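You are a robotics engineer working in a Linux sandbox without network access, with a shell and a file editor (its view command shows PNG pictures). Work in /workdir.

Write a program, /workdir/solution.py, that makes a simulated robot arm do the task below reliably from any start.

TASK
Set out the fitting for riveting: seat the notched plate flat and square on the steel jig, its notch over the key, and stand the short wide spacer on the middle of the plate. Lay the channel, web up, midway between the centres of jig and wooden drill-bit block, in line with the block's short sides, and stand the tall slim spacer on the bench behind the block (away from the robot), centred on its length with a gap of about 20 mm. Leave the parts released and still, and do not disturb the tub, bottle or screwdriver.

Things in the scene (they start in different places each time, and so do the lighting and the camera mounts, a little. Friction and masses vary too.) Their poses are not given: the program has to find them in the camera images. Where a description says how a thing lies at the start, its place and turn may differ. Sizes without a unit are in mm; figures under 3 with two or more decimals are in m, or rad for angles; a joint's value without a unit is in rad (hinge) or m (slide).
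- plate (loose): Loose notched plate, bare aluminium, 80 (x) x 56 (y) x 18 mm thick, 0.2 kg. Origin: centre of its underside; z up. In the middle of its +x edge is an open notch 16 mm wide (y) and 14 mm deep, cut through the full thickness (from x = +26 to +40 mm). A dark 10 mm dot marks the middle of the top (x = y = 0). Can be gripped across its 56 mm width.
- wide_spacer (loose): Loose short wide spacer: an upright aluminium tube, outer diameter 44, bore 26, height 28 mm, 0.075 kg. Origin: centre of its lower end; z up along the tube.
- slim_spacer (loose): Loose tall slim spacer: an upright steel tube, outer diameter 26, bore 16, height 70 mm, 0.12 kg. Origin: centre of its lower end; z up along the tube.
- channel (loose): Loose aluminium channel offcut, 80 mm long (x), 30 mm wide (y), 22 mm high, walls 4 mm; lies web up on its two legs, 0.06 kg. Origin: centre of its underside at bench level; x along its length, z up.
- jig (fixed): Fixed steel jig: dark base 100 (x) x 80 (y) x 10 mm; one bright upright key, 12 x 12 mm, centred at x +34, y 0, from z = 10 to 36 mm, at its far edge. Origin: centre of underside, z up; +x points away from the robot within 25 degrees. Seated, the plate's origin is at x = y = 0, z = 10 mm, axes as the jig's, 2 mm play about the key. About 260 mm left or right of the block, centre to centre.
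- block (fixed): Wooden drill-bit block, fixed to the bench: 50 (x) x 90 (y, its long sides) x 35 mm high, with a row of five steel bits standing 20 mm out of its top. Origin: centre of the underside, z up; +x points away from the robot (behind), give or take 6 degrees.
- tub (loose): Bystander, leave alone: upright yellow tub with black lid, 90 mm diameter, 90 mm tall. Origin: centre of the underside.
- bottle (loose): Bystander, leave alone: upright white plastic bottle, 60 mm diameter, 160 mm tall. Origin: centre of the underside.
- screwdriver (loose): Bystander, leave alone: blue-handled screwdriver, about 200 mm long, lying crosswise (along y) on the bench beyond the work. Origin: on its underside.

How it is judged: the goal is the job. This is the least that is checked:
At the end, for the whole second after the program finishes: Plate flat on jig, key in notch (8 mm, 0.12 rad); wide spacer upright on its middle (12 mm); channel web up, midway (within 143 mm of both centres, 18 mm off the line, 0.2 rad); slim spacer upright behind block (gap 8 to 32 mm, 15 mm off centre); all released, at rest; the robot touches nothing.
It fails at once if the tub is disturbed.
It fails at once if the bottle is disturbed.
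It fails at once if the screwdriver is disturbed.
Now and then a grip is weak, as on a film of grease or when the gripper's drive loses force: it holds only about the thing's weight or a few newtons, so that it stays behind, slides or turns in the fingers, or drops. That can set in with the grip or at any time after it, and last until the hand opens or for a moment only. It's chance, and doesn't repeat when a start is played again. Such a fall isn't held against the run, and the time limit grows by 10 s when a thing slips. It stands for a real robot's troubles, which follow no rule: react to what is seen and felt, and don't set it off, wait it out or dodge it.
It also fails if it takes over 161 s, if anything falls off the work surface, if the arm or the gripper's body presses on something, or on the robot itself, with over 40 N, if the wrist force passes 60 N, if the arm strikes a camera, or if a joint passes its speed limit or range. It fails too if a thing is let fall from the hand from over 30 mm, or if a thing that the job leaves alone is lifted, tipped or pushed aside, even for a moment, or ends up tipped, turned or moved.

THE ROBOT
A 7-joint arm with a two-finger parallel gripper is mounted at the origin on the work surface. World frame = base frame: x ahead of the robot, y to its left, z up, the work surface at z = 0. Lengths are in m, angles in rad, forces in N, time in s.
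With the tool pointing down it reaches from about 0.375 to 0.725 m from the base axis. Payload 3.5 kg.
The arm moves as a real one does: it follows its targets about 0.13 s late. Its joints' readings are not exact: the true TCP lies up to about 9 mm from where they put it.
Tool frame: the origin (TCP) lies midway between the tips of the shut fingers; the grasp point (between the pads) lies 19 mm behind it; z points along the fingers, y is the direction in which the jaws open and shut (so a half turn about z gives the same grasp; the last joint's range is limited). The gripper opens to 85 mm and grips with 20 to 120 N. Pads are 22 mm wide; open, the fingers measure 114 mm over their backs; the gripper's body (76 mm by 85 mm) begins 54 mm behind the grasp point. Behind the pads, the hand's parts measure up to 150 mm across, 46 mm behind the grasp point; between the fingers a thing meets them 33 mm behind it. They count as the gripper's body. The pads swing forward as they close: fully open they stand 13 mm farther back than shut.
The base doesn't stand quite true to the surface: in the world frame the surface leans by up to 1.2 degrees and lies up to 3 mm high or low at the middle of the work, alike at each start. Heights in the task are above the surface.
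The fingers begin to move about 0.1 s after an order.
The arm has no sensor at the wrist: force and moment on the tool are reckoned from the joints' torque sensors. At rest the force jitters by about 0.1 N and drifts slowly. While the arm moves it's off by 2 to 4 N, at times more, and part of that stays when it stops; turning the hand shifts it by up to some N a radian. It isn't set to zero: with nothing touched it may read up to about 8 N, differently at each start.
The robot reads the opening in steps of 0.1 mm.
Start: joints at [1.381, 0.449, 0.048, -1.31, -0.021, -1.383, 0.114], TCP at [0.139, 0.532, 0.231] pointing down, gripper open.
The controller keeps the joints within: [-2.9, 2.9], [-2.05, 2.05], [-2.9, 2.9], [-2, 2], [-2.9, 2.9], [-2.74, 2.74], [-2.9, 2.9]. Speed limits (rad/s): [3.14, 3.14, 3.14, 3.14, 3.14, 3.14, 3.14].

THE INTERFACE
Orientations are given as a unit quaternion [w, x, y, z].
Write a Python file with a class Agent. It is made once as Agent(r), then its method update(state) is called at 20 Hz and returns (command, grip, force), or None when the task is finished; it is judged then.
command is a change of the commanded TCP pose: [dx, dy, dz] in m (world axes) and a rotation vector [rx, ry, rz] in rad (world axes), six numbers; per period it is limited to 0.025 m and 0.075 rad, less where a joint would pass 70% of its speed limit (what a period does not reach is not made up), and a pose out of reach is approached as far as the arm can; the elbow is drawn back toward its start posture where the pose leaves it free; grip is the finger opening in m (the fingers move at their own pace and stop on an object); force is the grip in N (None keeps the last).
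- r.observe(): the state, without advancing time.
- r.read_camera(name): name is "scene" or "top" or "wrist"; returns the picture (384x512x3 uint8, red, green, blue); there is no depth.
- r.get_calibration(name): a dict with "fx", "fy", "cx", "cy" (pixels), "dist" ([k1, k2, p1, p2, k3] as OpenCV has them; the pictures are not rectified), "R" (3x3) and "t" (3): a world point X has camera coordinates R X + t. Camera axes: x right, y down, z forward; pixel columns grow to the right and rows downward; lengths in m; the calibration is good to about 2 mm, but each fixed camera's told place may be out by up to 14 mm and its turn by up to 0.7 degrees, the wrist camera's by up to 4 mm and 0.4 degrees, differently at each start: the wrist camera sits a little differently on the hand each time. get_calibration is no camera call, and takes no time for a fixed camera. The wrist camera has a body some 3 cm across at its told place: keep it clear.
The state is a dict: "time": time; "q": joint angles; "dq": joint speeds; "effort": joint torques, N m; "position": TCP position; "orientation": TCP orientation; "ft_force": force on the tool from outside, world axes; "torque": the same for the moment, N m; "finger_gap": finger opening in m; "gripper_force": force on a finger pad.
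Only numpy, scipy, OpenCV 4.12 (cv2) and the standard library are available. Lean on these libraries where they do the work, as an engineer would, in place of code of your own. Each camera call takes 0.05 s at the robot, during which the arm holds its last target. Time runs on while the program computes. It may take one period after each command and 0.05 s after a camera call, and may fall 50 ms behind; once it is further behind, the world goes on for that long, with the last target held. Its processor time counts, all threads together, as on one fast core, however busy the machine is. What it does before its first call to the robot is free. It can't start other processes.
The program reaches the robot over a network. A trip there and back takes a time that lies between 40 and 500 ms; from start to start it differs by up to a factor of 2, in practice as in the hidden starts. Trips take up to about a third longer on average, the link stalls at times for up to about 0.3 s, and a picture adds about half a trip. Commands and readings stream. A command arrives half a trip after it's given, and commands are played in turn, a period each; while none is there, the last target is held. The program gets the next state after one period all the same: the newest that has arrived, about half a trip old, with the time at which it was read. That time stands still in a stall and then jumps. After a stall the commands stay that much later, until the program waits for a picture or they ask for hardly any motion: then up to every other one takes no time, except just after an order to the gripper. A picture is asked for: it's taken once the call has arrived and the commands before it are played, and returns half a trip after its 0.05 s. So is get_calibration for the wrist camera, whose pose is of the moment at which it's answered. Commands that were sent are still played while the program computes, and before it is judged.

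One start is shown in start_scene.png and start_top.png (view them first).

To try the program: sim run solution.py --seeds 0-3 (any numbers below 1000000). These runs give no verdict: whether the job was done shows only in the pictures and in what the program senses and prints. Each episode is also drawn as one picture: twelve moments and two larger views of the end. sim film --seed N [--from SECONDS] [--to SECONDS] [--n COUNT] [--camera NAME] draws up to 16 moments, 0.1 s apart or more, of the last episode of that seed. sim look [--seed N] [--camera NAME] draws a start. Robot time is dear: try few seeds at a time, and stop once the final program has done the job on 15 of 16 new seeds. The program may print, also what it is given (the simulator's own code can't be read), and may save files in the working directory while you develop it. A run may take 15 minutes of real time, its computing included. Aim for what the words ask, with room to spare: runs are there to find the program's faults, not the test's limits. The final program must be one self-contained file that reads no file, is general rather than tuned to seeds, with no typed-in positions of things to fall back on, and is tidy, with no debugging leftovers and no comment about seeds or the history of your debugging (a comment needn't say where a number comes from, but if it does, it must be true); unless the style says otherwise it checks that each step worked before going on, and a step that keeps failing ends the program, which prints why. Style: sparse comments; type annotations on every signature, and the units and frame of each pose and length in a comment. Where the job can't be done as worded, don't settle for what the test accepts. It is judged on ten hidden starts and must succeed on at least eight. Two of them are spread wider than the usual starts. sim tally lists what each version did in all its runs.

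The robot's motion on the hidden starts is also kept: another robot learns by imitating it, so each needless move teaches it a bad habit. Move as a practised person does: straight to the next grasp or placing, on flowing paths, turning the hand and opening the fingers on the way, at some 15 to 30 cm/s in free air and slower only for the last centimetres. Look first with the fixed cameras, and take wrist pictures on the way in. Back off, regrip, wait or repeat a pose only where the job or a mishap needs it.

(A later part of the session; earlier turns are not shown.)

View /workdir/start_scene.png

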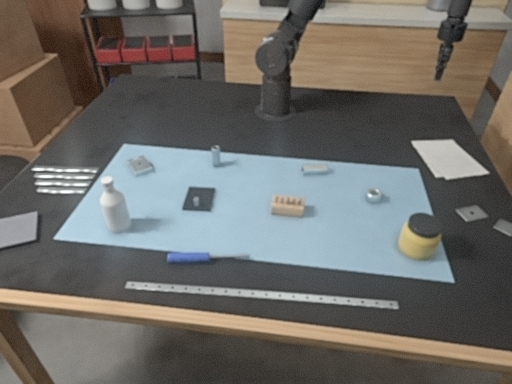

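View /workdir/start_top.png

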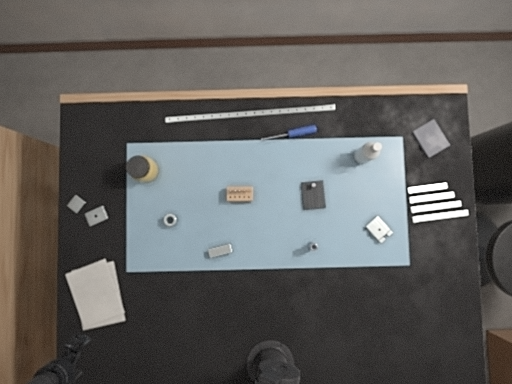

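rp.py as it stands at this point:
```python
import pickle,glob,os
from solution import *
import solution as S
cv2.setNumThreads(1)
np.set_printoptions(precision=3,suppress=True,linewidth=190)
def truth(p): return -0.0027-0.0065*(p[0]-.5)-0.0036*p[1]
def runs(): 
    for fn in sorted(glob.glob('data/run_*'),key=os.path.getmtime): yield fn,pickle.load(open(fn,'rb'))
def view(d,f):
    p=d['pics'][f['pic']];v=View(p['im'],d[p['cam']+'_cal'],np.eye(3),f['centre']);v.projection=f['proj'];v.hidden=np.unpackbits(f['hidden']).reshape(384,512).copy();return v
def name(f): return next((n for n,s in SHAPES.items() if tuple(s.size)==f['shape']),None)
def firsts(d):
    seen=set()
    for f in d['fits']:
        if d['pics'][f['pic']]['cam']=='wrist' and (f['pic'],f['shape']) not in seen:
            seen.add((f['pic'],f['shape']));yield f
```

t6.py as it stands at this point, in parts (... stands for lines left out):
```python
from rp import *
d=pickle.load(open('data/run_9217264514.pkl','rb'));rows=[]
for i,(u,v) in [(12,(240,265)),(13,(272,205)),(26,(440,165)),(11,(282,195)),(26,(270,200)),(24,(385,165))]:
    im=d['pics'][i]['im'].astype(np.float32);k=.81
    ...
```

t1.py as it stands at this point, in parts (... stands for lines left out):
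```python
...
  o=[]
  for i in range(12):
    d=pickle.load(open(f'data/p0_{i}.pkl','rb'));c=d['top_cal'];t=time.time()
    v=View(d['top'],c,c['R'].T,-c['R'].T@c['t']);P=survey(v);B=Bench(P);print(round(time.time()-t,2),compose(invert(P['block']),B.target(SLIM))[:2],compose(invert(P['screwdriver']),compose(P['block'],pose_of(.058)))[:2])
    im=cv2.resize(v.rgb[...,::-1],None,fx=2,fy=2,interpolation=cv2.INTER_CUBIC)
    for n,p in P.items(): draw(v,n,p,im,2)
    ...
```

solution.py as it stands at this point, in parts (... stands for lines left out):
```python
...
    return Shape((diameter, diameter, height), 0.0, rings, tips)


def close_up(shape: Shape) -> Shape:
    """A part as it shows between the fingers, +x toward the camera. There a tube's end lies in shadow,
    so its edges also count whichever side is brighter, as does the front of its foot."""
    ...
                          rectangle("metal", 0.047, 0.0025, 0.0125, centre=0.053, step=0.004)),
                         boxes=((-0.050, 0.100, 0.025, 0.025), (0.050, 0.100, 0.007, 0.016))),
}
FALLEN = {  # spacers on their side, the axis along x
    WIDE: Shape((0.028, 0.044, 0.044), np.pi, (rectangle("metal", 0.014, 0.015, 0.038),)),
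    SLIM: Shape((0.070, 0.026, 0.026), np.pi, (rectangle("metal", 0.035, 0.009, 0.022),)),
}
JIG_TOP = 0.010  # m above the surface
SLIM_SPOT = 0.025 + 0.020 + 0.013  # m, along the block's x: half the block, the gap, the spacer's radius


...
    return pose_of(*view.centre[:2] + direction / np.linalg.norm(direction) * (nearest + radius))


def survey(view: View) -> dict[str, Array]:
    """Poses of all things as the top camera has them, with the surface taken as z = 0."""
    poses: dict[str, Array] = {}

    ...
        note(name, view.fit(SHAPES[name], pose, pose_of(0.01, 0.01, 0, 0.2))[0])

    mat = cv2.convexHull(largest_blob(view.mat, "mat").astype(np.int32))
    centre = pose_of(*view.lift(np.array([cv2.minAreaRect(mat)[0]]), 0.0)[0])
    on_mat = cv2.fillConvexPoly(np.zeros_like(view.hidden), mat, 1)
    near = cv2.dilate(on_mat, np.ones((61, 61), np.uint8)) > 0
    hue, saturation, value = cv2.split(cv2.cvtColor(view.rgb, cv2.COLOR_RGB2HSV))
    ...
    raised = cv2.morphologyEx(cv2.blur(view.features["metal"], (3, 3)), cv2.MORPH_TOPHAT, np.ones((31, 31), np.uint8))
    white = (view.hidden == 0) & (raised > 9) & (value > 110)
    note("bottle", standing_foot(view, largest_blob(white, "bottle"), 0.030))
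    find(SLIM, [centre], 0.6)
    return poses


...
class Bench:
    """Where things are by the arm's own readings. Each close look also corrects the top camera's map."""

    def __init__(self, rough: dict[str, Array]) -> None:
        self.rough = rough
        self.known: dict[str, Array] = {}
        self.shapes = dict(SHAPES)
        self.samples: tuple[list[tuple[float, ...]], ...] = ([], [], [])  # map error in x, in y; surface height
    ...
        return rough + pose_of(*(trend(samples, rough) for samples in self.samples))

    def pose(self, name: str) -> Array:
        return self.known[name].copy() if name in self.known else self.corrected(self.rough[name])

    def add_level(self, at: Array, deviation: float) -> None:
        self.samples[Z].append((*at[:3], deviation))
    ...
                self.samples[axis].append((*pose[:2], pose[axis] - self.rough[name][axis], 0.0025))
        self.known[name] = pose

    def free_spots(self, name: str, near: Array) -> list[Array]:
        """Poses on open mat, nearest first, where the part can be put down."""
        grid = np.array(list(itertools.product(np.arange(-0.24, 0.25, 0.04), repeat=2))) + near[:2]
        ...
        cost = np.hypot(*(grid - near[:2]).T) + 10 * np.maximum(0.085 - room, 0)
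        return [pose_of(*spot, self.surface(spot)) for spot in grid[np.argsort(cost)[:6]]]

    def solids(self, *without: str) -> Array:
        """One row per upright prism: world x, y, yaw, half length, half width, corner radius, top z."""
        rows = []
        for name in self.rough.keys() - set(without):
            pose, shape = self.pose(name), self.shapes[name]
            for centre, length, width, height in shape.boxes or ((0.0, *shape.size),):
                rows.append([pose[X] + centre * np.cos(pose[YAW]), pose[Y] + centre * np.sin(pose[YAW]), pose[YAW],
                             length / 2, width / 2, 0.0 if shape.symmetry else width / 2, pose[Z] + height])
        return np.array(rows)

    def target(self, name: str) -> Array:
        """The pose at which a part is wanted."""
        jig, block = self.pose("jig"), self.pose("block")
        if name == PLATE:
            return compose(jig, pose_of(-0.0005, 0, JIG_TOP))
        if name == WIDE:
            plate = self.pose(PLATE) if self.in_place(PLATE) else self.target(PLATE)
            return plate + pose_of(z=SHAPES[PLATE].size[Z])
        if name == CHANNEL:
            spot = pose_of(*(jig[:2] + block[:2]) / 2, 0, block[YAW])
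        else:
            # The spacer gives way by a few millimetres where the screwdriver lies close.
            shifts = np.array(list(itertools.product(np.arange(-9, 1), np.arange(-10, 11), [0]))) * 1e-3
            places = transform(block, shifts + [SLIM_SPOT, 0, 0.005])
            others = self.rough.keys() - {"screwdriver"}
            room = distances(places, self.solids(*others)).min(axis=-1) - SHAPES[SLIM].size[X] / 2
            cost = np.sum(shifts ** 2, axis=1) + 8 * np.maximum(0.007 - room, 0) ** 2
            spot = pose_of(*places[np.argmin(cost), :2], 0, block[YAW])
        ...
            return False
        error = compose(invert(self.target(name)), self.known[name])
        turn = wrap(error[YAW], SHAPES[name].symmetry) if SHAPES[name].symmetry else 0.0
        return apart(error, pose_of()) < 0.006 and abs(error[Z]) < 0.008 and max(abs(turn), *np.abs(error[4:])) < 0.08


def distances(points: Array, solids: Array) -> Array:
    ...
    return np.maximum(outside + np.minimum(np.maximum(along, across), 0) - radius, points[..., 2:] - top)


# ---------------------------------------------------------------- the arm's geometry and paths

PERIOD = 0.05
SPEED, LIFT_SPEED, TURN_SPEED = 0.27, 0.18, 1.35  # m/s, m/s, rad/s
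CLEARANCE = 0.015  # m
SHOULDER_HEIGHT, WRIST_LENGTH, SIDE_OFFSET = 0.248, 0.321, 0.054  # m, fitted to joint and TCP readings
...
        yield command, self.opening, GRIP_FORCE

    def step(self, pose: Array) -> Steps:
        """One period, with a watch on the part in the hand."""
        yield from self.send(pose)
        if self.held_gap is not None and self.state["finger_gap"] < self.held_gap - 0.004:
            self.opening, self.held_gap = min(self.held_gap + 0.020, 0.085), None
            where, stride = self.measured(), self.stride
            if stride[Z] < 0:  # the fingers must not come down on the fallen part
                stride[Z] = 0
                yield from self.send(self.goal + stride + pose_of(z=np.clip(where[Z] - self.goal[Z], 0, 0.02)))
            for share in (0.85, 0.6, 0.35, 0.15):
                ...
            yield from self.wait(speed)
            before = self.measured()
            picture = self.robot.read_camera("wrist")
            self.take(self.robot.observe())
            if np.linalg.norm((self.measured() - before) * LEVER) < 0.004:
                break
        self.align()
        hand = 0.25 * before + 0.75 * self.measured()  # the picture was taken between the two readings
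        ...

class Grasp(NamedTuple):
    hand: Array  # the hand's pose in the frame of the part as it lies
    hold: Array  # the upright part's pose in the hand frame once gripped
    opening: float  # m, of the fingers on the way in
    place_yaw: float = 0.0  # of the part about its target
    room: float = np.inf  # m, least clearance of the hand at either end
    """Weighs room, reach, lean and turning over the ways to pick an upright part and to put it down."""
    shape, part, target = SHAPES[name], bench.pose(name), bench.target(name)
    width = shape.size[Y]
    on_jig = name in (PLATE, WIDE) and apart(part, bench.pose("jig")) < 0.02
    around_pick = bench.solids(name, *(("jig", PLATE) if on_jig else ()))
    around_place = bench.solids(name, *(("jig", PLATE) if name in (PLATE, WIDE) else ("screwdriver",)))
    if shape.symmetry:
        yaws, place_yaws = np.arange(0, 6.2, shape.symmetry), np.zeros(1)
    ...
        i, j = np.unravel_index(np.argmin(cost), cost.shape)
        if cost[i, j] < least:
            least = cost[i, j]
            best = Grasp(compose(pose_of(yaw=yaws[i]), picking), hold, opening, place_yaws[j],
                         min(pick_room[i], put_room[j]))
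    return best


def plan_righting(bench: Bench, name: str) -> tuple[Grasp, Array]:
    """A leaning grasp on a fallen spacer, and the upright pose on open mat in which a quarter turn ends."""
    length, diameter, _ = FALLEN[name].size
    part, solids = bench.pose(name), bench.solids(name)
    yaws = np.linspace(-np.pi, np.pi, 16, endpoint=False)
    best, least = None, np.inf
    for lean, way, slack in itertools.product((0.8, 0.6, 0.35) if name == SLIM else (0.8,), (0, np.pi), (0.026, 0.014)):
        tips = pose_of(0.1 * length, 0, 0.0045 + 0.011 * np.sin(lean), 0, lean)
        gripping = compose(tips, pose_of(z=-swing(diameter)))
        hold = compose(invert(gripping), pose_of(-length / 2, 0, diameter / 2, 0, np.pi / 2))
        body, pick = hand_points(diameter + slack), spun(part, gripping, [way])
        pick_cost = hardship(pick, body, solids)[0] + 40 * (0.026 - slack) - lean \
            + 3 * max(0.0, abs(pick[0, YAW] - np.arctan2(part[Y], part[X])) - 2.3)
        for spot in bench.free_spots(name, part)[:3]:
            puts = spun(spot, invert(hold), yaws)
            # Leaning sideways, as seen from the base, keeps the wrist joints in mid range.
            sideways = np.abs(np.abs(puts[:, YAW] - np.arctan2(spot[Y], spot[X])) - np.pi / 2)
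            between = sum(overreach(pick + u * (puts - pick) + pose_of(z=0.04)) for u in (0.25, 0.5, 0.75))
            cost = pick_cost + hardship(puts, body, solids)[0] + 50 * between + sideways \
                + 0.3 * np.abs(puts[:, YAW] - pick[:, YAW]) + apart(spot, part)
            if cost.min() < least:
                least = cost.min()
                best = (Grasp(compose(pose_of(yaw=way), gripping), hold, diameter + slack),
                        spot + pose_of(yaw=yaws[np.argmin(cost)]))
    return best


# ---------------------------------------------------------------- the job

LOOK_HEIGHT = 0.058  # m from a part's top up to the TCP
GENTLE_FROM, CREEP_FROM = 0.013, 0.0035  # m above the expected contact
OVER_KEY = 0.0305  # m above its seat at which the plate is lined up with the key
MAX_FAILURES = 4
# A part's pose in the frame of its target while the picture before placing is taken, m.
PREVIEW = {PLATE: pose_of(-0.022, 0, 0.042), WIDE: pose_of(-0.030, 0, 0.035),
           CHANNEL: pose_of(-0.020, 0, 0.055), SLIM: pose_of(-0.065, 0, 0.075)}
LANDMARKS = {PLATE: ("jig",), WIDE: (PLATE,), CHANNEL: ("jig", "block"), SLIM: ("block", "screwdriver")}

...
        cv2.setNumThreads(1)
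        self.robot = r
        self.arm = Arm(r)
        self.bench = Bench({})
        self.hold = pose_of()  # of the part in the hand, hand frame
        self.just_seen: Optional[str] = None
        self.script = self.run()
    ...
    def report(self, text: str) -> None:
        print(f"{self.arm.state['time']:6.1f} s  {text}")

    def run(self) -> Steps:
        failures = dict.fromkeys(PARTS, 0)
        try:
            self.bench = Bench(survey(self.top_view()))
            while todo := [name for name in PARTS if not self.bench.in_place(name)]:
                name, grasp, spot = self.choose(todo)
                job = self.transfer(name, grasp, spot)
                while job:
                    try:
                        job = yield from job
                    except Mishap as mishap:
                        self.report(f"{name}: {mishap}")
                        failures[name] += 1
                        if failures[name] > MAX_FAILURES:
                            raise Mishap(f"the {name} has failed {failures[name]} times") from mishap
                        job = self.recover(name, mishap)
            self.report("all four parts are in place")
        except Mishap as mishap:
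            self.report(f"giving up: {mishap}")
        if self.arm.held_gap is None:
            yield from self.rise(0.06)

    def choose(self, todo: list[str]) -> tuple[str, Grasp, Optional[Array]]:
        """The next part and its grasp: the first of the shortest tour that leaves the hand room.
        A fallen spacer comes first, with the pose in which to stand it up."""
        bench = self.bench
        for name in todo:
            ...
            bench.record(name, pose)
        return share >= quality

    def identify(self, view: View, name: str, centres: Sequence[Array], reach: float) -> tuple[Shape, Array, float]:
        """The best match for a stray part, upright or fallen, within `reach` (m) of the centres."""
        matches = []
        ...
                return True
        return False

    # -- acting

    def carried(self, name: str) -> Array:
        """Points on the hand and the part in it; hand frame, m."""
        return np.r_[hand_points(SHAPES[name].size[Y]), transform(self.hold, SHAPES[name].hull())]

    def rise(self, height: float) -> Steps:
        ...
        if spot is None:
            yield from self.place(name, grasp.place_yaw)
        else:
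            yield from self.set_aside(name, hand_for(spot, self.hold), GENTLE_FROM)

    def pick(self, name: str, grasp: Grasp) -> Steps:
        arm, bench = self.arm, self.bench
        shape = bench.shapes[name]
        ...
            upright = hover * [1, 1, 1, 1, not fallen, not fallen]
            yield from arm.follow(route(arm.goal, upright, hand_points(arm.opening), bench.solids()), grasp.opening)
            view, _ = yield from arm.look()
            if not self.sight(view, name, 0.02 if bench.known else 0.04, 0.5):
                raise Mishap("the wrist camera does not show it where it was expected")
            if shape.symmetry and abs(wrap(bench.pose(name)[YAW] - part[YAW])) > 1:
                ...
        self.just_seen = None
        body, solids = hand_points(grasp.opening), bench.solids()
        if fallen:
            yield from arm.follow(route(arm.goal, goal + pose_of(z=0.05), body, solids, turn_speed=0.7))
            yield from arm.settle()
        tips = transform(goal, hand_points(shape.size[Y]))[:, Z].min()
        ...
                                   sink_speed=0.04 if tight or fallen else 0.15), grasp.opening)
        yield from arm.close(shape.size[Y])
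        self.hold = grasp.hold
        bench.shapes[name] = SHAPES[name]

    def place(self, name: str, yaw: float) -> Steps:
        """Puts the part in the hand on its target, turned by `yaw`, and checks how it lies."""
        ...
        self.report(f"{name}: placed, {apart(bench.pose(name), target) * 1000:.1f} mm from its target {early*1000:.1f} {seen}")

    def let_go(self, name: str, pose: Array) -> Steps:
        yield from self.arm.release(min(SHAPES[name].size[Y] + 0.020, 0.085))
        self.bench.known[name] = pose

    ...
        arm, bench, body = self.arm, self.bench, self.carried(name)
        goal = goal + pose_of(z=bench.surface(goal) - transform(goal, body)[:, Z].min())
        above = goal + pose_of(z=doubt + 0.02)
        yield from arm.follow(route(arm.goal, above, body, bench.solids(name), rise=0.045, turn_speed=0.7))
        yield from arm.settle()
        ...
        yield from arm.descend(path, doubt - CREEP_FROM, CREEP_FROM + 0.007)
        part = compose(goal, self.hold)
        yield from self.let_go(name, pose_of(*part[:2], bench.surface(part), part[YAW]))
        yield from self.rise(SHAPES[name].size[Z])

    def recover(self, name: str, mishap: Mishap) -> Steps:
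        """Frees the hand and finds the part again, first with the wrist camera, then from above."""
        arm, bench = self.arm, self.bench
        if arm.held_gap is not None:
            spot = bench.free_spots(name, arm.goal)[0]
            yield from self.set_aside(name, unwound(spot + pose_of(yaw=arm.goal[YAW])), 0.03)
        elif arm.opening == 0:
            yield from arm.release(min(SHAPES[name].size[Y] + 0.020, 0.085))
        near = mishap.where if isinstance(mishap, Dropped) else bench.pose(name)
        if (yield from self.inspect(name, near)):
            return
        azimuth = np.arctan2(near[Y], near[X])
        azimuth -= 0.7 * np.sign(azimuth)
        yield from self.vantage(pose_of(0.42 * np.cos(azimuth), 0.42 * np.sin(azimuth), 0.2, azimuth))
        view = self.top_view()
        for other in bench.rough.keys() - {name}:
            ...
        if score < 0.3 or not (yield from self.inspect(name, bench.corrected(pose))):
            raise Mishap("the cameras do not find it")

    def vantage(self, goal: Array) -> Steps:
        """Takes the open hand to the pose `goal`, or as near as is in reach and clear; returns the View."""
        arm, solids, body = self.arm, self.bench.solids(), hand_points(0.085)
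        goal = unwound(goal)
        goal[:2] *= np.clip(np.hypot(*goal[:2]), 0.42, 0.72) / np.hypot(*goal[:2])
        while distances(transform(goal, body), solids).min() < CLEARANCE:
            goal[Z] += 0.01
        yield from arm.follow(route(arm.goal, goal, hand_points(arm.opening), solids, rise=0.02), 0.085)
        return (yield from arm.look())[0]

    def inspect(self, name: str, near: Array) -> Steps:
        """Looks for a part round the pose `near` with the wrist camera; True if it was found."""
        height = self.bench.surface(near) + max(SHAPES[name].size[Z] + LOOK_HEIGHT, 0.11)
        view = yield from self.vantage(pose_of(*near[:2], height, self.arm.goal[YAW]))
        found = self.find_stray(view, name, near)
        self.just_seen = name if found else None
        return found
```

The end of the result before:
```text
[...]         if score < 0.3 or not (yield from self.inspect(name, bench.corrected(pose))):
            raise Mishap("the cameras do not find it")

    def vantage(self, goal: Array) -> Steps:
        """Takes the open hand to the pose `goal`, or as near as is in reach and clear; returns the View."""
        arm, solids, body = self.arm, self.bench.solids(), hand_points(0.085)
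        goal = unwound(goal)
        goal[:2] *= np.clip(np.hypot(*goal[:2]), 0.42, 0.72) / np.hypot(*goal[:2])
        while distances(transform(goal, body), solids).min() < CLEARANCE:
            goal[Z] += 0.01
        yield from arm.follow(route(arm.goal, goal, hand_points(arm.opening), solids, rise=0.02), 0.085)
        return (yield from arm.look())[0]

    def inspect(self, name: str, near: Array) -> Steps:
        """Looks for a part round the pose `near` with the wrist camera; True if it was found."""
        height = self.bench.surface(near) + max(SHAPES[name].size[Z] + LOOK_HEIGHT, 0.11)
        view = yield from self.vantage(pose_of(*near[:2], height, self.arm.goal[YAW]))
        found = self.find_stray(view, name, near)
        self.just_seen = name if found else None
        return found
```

```bash
cd /workdir; python3 - <<'E'
exec(open('ed.py').read())
a=s.index("FALLEN = {");b=s.index("JIG_TOP =")
s=s[:a]+'''CHANNEL_SECTION = [(-0.011, -0.015), (0.011, -0.015), (0.011, 0.015), (-0.011, 0.015),
                   (-0.011, 0.011), (0.007, 0.011), (0.007, -0.011), (-0.011, -0.011)]
# Other ways in which a dropped part comes to rest. Turning its +x upward, once or twice, rights it.
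FALLEN = {
    PLATE: (),
    WIDE: (Shape((0.028, 0.044, 0.044), np.pi, (rectangle("metal", 0.014, 0.016, 0.038),)),),
    SLIM: (Shape((0.070, 0.026, 0.026), np.pi, (rectangle("metal", 0.035, 0.0095, 0.022),)),),
    CHANNEL: (Shape((0.080, 0.030, 0.022), np.pi, (legs_up(),)),
              Shape((0.080, 0.022, 0.030), np.pi, (rectangle("metal", 0.040, 0.011, 0.030),)),
              Shape((0.022, 0.030, 0.080), 2 * np.pi, (polygon("metal", CHANNEL_SECTION, 0.080, step=0.002),), 0.055)),
}
SUPPORTS = {"jig": 0.010, PLATE: 0.018, "block": 0.035}  # m, from underside to the face that things rest on
'''+s[s.index("SLIM_SPOT ="):]
rep('JIG_TOP))','SUPPORTS["jig"]))')
rep('''def close_up(''','''def legs_up() -> Contour:
    """The overturned channel: the sides of its two legs, and the ends of the web far below them."""
    strips = [polygon("metal", [(-0.04, y), (0.04, y), (0.04, y + 0.004), (-0.04, y + 0.004)], 0.022, step=0.005)
              for y in (-0.015, 0.011)]
    web = rectangle("metal", 0.040, 0.009, 0.004, step=0.0015)
    ends = web.normals[:, X] != 0
    return Contour("metal", np.concatenate([strip.points for strip in strips] + [web.points[ends]]),
                   np.concatenate([strip.normals for strip in strips] + [web.normals[ends]]))


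def close_up(''')
# survey returns the mat too
rep('''def survey(view: View) -> dict[str, Array]:
    """Poses of all things as the top camera has them, with the surface taken as z = 0."""''','''def survey(view: View) -> tuple[dict[str, Array], Array]:
    """Poses of all things as the top camera has them, with the surface taken as z = 0,
    and the mat as a prism (see Bench.solids)."""''')
rep('''    centre = pose_of(*view.lift(np.array([cv2.minAreaRect(mat)[0]]), 0.0)[0])
''','''    middle, (length, width), degrees = cv2.minAreaRect(np.float32(view.lift(mat[:, 0], 0.0)[:, :2]))
    centre = pose_of(*middle)
''')
rep('''    find(SLIM, [centre], 0.6)
    return poses''','''    find(SLIM, [centre], 0.6)
    return poses, np.array([[*middle, np.radians(degrees), length / 2, width / 2, 0, 1]])''')
rep('''    def __init__(self, rough: dict[str, Array]) -> None:
        self.rough = rough
''','''    def __init__(self, rough: dict[str, Array], mat: Array) -> None:
        self.rough, self.mat = rough, mat
''')
rep('''        return self.known[name].copy() if name in self.known else self.corrected(self.rough[name])
''','''        if name in self.known:
            return self.known[name].copy()
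        pose = self.corrected(self.rough[name])
        if name == "screwdriver" and "block" in self.known:  # what counts is its place beside the block
            pose[:2] += (self.known["block"] - self.corrected(self.rough["block"]))[:2]
        return pose
''')
a=s.index("    def free_spots(");b=s.index("    def target(")
s=s[:a]+'''    def solids(self, *without: str) -> Array:
        return np.concatenate([self.prisms(name) for name in self.rough if name not in without])

    def prisms(self, name: str) -> Array:
        """One row per upright prism: world x, y, yaw, half length, half width, corner radius, top z."""
        pose, shape = self.pose(name), self.shapes[name]
        return np.array([[pose[X] + centre * np.cos(pose[YAW]), pose[Y] + centre * np.sin(pose[YAW]), pose[YAW],
                          length / 2, width / 2, 0.0 if shape.symmetry else width / 2, pose[Z] + height]
                         for centre, length, width, height in shape.boxes or ((0.0, *shape.size),)])

    def free_spots(self, name: str, near: Array) -> list[Array]:
        """Poses on open mat and in easy reach, nearest first, where the part can be put down."""
        grid = np.array(list(itertools.product(*[np.arange(-0.28, 0.29, 0.04)] * 2, [-1.0]))) + [*near[:2], 0]
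        radius = np.hypot(grid[:, X], grid[:, Y])
        grid = grid[(radius > 0.46) & (radius < 0.66) & (distances(grid, self.mat)[:, 0] < -0.06)]
        room = distances(grid, self.solids(name)).min(axis=1)
        cost = np.linalg.norm(grid[:, :2] - near[:2], axis=1) + 10 * np.maximum(0.085 - room, 0)
        return [pose_of(*spot[:2], self.surface(spot)) for spot in grid[np.argsort(cost)[:3]]]

'''+s[b:]
rep("(see Bench.solids)","(see Bench.prisms)")
rep('''            others = self.rough.keys() - {"screwdriver"}
            room = distances(places, self.solids(*others))''','''            room = distances(places, self.prisms("screwdriver"))''')
rep('''        return apart(error, pose_of()) < 0.006 and abs(error[Z]) < 0.008 and max(abs(turn), *np.abs(error[4:])) < 0.08
''','''        return (np.hypot(error[X], error[Y]) < (0.004 if name == PLATE else 0.007) and abs(error[Z]) < 0.008
                and max(abs(turn), abs(error[PITCH]), abs(error[ROLL])) < 0.08)
''')
rep('''# ---------------------------------------------------------------- the arm's geometry and paths''','''def hide_off_mat(view: View, bench: Bench) -> None:
    rows, columns = view.hidden.shape
    pixels = np.stack(np.meshgrid(np.arange(2, columns, 4), np.arange(2, rows, 4)), axis=-1)
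    off = distances(view.lift(pixels.reshape(-1, 2), 0.02), bench.mat)[:, 0] > 0.015
    view.hidden |= np.kron(off.reshape(pixels.shape[:2]), np.ones((4, 4), np.uint8))


def resting_poses(view: View, bench: Bench, name: str, shape: Shape, pose: Array) -> list[Array]:
    """Poses along the line of sight to `pose` in which the part rests on the mat or on a support."""
    face = shape.contours[0].points[0, Z]
    pixel = view.project(pose[:3] + [0, 0, face])[None]
    poses = [pose_of(*view.lift(pixel, bench.surface(pose) + face)[0] - [0, 0, face], pose[YAW])]
    for support in SUPPORTS.keys() - {name}:
        place = view.lift(pixel, bench.pose(support)[Z] + SUPPORTS[support] + face)[0] - [0, 0, face]
        inside = -distances(place * [1, 1, 0] - [0, 0, 1], bench.prisms(support)).min()
        if inside > -0.003:
            poses.append(pose_of(*place, pose[YAW]))
    return poses


def find_stray(view: View, bench: Bench, name: str, centres: Sequence[Array]) -> Optional[tuple[Shape, Array]]:
    """How and where a part lies within some 55 mm of one of the poses `centres`, if a wrist picture shows it."""
    matches = []
    for shape in (SHAPES[name], *FALLEN[name]):
        pose, _ = view.search(shape, [guess for centre in centres for guess in turned(centre, shape.yaws())], 0.055)
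        ways = np.add.outer((0, np.pi), np.linspace(-0.12, 0.12, 5)).ravel() if shape.symmetry else [0.0]
        guesses = [guess for rest in resting_poses(view, bench, name, shape, pose) for guess in turned(rest, ways)]
        pose, score = view.search(shape, guesses, 0.012)
        pose, share = view.fit(shape, pose, pose_of(0.005, 0.005, 0, 0.1))
        on_wood = cv2.getRectSubPix(view.features["wood"], (9, 9), tuple(view.project(pose[:3] + [0, 0, shape.size[Z]])))
        if score > 0.4 and on_wood.mean() < 25:
            matches.append((share, shape, pose))
    if not matches:
        return None
    share, shape, pose = max(matches, key=lambda match: match[0])
    touching = distances(transform(pose, shape.hull()), bench.solids(name)).min() < 0.004
    if share < 0.9 and touching and name in (PLATE, CHANNEL):  # it may lean on something
        leans = [pose + pose_of(z=z, pitch=pitch, roll=roll) for z in (0.0, 0.008)
                 for pitch, roll in itertools.product(np.linspace(-0.4, 0.4, 5), repeat=2)]
        askew, askew_share = view.fit(SHAPES[name], view.search(SHAPES[name], leans, 0.012)[0],
                                      pose_of(0.005, 0.005, 0.008, 0.1, 0.15, 0.15))
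        if askew_share > share + 0.05 and transform(askew, SHAPES[name].hull())[:, Z].min() > bench.surface(askew) - 0.005:
            share, shape, pose = askew_share, SHAPES[name], askew
    return (shape, pose) if share > 0.55 else None


# ---------------------------------------------------------------- the arm's geometry and paths''')
rep('''        """One period, with a watch on the part in the hand."""
        yield from self.send(pose)
''','''        yield from self.send(pose)
        yield from self.watch()

    def watch(self) -> Steps:
        """Stops the hand and raises Dropped if the part in it is gone."""
''')
rep('''            self.take(self.robot.observe())
''','''            self.take(self.robot.observe())
            yield from self.watch()
''')
rep('''    hold: Array  # the upright part's pose in the hand frame once gripped
''','''    hold: Array  # the part's pose in the hand frame once gripped
    shape: Shape  # the part as it will be put down
''')
rep("picking), hold, opening, place_yaws[j],","picking), hold, shape, opening, place_yaws[j],")
rep('''    on_jig = name in (PLATE, WIDE) and apart(part, bench.pose("jig")) < 0.02
    around_pick = bench.solids(name, *(("jig", PLATE) if on_jig else ()))
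''','''    around_pick = bench.solids(name)
''')
a=s.index("def plan_righting(");b=s.index("# ---------------------------------------------------------------- the job")
s=s[:a]+'''def plan_righting(bench: Bench, name: str) -> tuple[Grasp, Array]:
    """A leaning grasp on a fallen part, and the pose on open mat in which a quarter turn of it ends."""
    shape, part, solids = bench.shapes[name], bench.pose(name), bench.solids(name)
    length, width, height = shape.size
    yaws, spots = np.linspace(-np.pi, np.pi, 16, endpoint=False), bench.free_spots(name, part)
    best, least = None, np.inf
    for lean, way, slack in itertools.product((0.8, 0.6, 0.35), np.arange(0, 6.2, shape.symmetry), (0.026, 0.014)):
        tips = pose_of(0.1 * length, 0, max(shape.tips, 0.0045 + 0.011 * np.sin(lean)), 0, lean)
        gripping = compose(tips, pose_of(z=-swing(width)))
        hold = compose(invert(gripping), pose_of(-length / 2, 0, height / 2, 0, np.pi / 2))
        if transform(invert(hold), hand_points(width))[:, Z].min() < 0.003:
            continue
        body, pick = hand_points(width + slack), spun(part, gripping, [way])
        pick_cost = hardship(pick, body, solids)[0] + 40 * (0.026 - slack) - lean
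        pick_cost += 3 * max(0.0, abs(pick[0, YAW] - np.arctan2(part[Y], part[X])) - 2.3)
        for spot in spots:
            puts = spun(spot, invert(hold), yaws)
            # Leaning sideways, as seen from the base, keeps the wrist joints in mid range.
            sideways = np.abs(np.abs(puts[:, YAW] - np.arctan2(spot[Y], spot[X])) - np.pi / 2)
            between = sum(overreach(pick + u * (puts - pick) + pose_of(z=0.04)) for u in (0.25, 0.5, 0.75))
            cost = (pick_cost + hardship(puts, body, solids)[0] + 50 * between + sideways
                    + 0.3 * np.abs(puts[:, YAW] - pick[:, YAW]) + apart(spot, part))
            if cost.min() < least:
                least = cost.min()
                grasp = Grasp(compose(pose_of(yaw=way), gripping), hold, Shape((height, width, length), np.pi), width + slack)
                best = grasp, spot + pose_of(yaw=yaws[np.argmin(cost)])
    return best


'''+s[b:]
rep("MAX_FAILURES = 4","MAX_SETBACKS = 6  # for each part")
rep("pose_of(-0.020, 0, 0.055), SLIM: pose_of(-0.065, 0, 0.075)","pose_of(-0.020, 0, 0.048), SLIM: pose_of(-0.096, 0, 0.074)")
rep('''        self.bench = Bench({})
''','''        self.bench: Bench
''')
a=s.index("    def run(self)");b=s.index("    def choose(")
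s=s[:a]+'''    def run(self) -> Steps:
        setbacks = dict.fromkeys(PARTS, 0)
        try:
            self.bench = Bench(*survey(self.top_view()))
            while todo := [name for name in PARTS if not self.bench.in_place(name)]:
                name, grasp, spot = self.choose(todo)
                job: Optional[Steps] = self.transfer(name, grasp, spot)
                while job is not None:
                    try:
                        job = yield from job
                    except Mishap as mishap:
                        self.report(f"{name}: {mishap}")
                        setbacks[name] += 1
                        if setbacks[name] > MAX_SETBACKS:
                            raise Mishap(f"the {name} has had {setbacks[name]} setbacks") from mishap
                        job = self.recover(name, mishap)
            self.report("all four parts are in place")
        except Mishap as mishap:
            self.report(f"giving up: {mishap}")
        if self.arm.held_gap is None:
            yield from self.rise(0.06)

'''+s[b:]
rep("A fallen spacer comes first, with the pose in which to stand it up.","A part that has fallen over or is in the way comes first, with the pose to put it down in.")
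a=s.index("    def identify(");b=s.index("    # -- acting")
s=s[:a]+'''    def vantage(self, goal: Array) -> Steps:
        """Takes the open hand to the pose `goal`, or as near as is in reach and clear; returns the View."""
        arm, solids, body = self.arm, self.bench.solids(), hand_points(0.085)
        goal = unwound(goal)
        goal[:2] *= np.clip(np.hypot(*goal[:2]), 0.42, 0.72) / np.hypot(*goal[:2])
        while distances(transform(goal, body), solids).min() < CLEARANCE:
            goal[Z] += 0.01
        turn_speed = LEAN_SPEED if abs(arm.goal[PITCH]) > 0.3 else TURN_SPEED
        yield from arm.follow(route(arm.goal, goal, hand_points(arm.opening), solids, turn_speed=turn_speed), 0.085)
        return (yield from arm.look())[0]

    def inspect(self, name: str, near: Array) -> Steps:
        """Looks for a part round the pose `near` with the wrist camera; True if it was found."""
        bench = self.bench
        centre = pose_of(*near[:2], bench.surface(near))
        height = max(0.1, max(shape.size[Z] for shape in (SHAPES[name], *FALLEN[name])) + LOOK_HEIGHT)
        view = yield from self.vantage(centre + pose_of(z=height, yaw=self.arm.goal[YAW]))
        for other in (part for part in PARTS if part != name):
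            if other in bench.known and apart(bench.pose(other), near) < 0.12:
                self.sight(view, other, 0.02, 0.8)  # it may have been hit
            if (name, other) != (WIDE, PLATE):
                view.hide(transform(bench.pose(other), bench.shapes[other].hull()), 2)
        hide_off_mat(view, bench)
        tiles = [centre + pose_of(x, y) for x, y in itertools.product((-0.1, 0.0, 0.1), repeat=2)]
        found = find_stray(view, bench, name, [centre]) or find_stray(view, bench, name, tiles)
        if found:
            bench.shapes[name], bench.known[name] = found
            self.just_seen = name
        return found is not None

    def spot_from_top(self, name: str, near: Array) -> Steps:
        """Moves the arm aside and returns the pose round `near` that looks most like the part from above."""
        bench, azimuth = self.bench, np.arctan2(near[Y], near[X])
        azimuth -= np.copysign(0.7, azimuth)
        yield from self.vantage(pose_of(0.42 * np.cos(azimuth), 0.42 * np.sin(azimuth), 0.2, azimuth))
        view = self.top_view()
        for other in bench.rough.keys() - {name}:
            pose = bench.pose(other)
            view.hide(transform(2 * pose - bench.corrected(pose), bench.shapes[other].hull()), 1)
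        view.hide(transform(self.arm.goal, HAND_BODY), 12)
        hide_off_mat(view, bench)
        matches = [view.search(shape, turned(pose_of(*near[:2]), shape.yaws(0.3)), 0.4)
                   for shape in (SHAPES[name], *FALLEN[name])]
        return bench.corrected(max(matches, key=lambda match: match[1])[0])

'''+s[b:]
s=s[:s.index("    def recover(")]+'''    def recover(self, name: str, mishap: Mishap) -> Steps:
        """Frees the hand and finds the part again, first with the wrist camera, then from above."""
        arm, bench = self.arm, self.bench
        if arm.held_gap is not None:
            spot = bench.free_spots(name, arm.goal)[0]
            yield from self.set_aside(name, unwound(spot + pose_of(yaw=arm.goal[YAW])), 0.03)
        elif arm.opening == 0:
            yield from arm.release(min(bench.shapes[name].size[Y] + 0.020, 0.085))
        near = mishap.where if isinstance(mishap, Dropped) else bench.pose(name)
        if not (yield from self.inspect(name, near)):
            near = yield from self.spot_from_top(name, near)
            if not (yield from self.inspect(name, near)):
                raise Mishap("the cameras do not find it")
'''
rep('''        return np.r_[hand_points(SHAPES[name].size[Y]), transform(self.hold, SHAPES[name].hull())]''','''        shape = self.bench.shapes[name]
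        return np.r_[hand_points(shape.size[Y]), transform(self.hold, shape.hull())]''')
rep('''hand_for(spot, self.hold), GENTLE_FROM)
''','''hand_for(spot, self.hold), GENTLE_FROM)
            raise Mishap("it has been turned or moved out of the way, and is picked afresh")
''')
rep("        bench.shapes[name] = SHAPES[name]\n","        bench.shapes[name] = grasp.shape\n")
rep("yield from self.arm.release(min(SHAPES[name].size[Y] + 0.020, 0.085))","yield from self.arm.release(min(self.bench.shapes[name].size[Y] + 0.020, 0.085))")
rep("yield from self.rise(SHAPES[name].size[Z])","yield from self.rise(max(bench.pose(name)[Z] + bench.shapes[name].size[Z] + 0.025 - arm.goal[Z], 0.02))")
rep("0.02 if bench.known else 0.04, 0.5)","0.02 if bench.known else 0.04, 0.4 if fallen else 0.5)")
s=s.replace("turn_speed=0.7","turn_speed=LEAN_SPEED")
rep("SPEED, LIFT_SPEED, TURN_SPEED = 0.27, 0.18, 1.35  # m/s, m/s, rad/s","SPEED, LIFT_SPEED = 0.27, 0.18  # m/s\nTURN_SPEED, LEAN_SPEED = 1.35, 0.7  # rad/s")
save()
E
sed -i 's/P=survey(v);B=Bench(P)/P,M=survey(v);B=Bench(P,M)/' t1.py
cat > t7.py <<'E'
from rp import *
import time,sys
def test(fn,name,pics):
    d=pickle.load(open(fn,'rb'));c=d['top_cal'];B=Bench(*survey(View(d['pics'][0]['im'],c,c['R'].T,-c['R'].T@c['t'])))
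    for f in firsts(d):
        if rp_name(f) in('jig','block') and f['q']>.6: B.record(rp_name(f),f['pose']);B.add_level(f['pose'],.002)
    for i in pics:
        f=next(f for f in d['fits'] if f['pic']==i);v=view(d,f);hide_off_mat(v,B)
        near=pose_of(*d['pics'][i]['st']['position'][:2],B.surface(f['pose']));t=time.time()
        of=View.fit;log=[]
        def ff(s,sh,a,b):
            r=of(s,sh,a,b);log.append((sh.size,round(r[1],2)));return r
        View.fit=ff
        r=find_stray(v,B,name,[near]) or find_stray(v,B,name,[near+pose_of(x,y) for x in(-.1,0,.1) for y in(-.1,0,.1)]);View.fit=of
        print(i,name,r and (r[0].size,r[0] is SHAPES[name],r[1]),round(time.time()-t,2),[l[1] for l in log])
rp_name=name
a='data/run_9217264514.pkl';b='data/run_9217264733.pkl'
test(a,CHANNEL,[11,12,13,18,21,26]);test(a,SLIM,[16,18,21,22,24,25,26,27]);test(a,PLATE,[1,3]);test(a,WIDE,[6,8]);test(b,CHANNEL,[1,2]);test(b,SLIM,[3,5,8,9,10,11])
E
python3 t7.py
```

```text
11 channel ((0.08, 0.03, 0.022), True, array([ 0.417, -0.437, -0.005,  1.359,  0.   ,  0.   ])) 0.18 [0.86, 0.57, 0.6, 0.59]
12 channel ((0.08, 0.03, 0.022), False, array([ 0.476, -0.182, -0.004,  0.883,  0.   ,  0.   ])) 0.2 [0.82, 1.0, 0.49, 0.6]
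13 channel ((0.08, 0.03, 0.022), False, array([ 0.477, -0.184, -0.004,  0.883,  0.   ,  0.   ])) 0.19 [0.84, 1.0, 0.66, 0.29]
18 channel None 1.25 [0.38, 0.38, 0.53, 0.47, 0.5, 0.38, 0.5, 0.53, 0.66]
21 channel ((0.08, 0.022, 0.03), False, array([ 0.799, -0.087, -0.004,  1.566,  0.   ,  0.   ])) 1.12 [0.0, 0.0, 0.0, 0.0, 0.0, 0.33, 0.75, 0.63, 0.28]
26 channel ((0.08, 0.03, 0.022), False, array([ 0.679,  0.059, -0.003,  0.056,  0.   ,  0.   ])) 1.03 [0.39, 0.25, 0.38, 0.39, 0.91, 0.91, 0.59, 0.6]
16 slim spacer ((0.026, 0.026, 0.07), True, array([ 0.55 ,  0.299, -0.002,  0.   ,  0.   ,  0.   ])) 0.06 [0.95, 0.24]
18 slim spacer ((0.026, 0.026, 0.07), True, array([0.67 , 0.188, 0.033, 0.   , 0.   , 0.   ])) 0.07 [0.73, 0.79]
21 slim spacer None 0.23 [0.14, 0.0, 0.28, 0.48]
22 slim spacer ((0.07, 0.026, 0.026), False, array([0.654, 0.203, 0.033, 1.634, 0.   , 0.   ])) 0.25 [0.0, 0.31, 0.43, 0.75]
24 slim spacer ((0.07, 0.026, 0.026), False, array([ 0.576,  0.154, -0.003,  0.393,  0.   ,  0.   ])) 0.25 [0.27, 0.4, 0.3, 0.84]
25 slim spacer ((0.07, 0.026, 0.026), False, array([ 0.577,  0.153, -0.003,  0.357,  0.   ,  0.   ])) 0.26 [0.31, 0.34, 0.31, 0.74]
26 slim spacer ((0.07, 0.026, 0.026), False, array([ 0.576,  0.149, -0.003,  0.386,  0.   ,  0.   ])) 0.05 [0.38, 0.55]
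27 slim spacer ((0.026, 0.026, 0.07), True, array([ 0.54 ,  0.193, -0.003,  0.   ,  0.   ,  0.   ])) 0.05 [0.98, 0.16]
1 plate ((0.08, 0.056, 0.018), True, array([ 0.423,  0.039, -0.003,  5.402,  0.   ,  0.   ])) 0.11 [0.99]
3 plate ((0.08, 0.056, 0.018), True, array([ 0.681, -0.082,  0.007, -0.008,  0.   ,  0.   ])) 0.15 [0.96]
6 wide spacer ((0.044, 0.044, 0.028), True, array([ 0.457, -0.084, -0.004,  0.   ,  0.   ,  0.   ])) 0.05 [1.0, 0.33]
8 wide spacer ((0.028, 0.044, 0.044), False, array([ 0.726, -0.06 ,  0.007,  1.563,  0.   ,  0.   ])) 0.24 [0.52, 0.55, 0.47, 0.57]
1 channel ((0.08, 0.03, 0.022), True, array([ 0.541,  0.283, -0.004,  1.918,  0.   ,  0.   ])) 0.19 [1.0, 0.5, 0.51, 0.41]
2 channel ((0.08, 0.03, 0.022), True, array([ 0.604,  0.106, -0.004,  0.961,  0.   ,  0.   ])) 0.21 [0.91, 0.47, 0.37, 0.43]
3 slim spacer ((0.026, 0.026, 0.07), True, array([ 0.508, -0.024, -0.004,  0.   ,  0.   ,  0.   ])) 0.07 [0.98, 0.74]
5 slim spacer ((0.026, 0.026, 0.07), True, array([ 0.685, -0.103,  0.031,  0.   ,  0.   ,  0.   ])) 0.06 [0.88, 0.41]
8 slim spacer ((0.026, 0.026, 0.07), True, array([ 0.685, -0.103,  0.031,  0.   ,  0.   ,  0.   ])) 0.25 [0.36, 0.43, 1.0, 0.4]
9 slim spacer ((0.026, 0.026, 0.07), True, array([ 0.685, -0.103,  0.031,  0.   ,  0.   ,  0.   ])) 0.24 [0.33, 0.26, 0.97, 0.71]
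10 slim spacer ((0.026, 0.026, 0.07), True, array([ 0.687, -0.102,  0.031,  0.   ,  0.   ,  0.   ])) 0.28 [0.25, 0.72, 0.91, 0.71]
11 slim spacer None 0.25 [0.27, 0.29, 0.36, 0.47]
```

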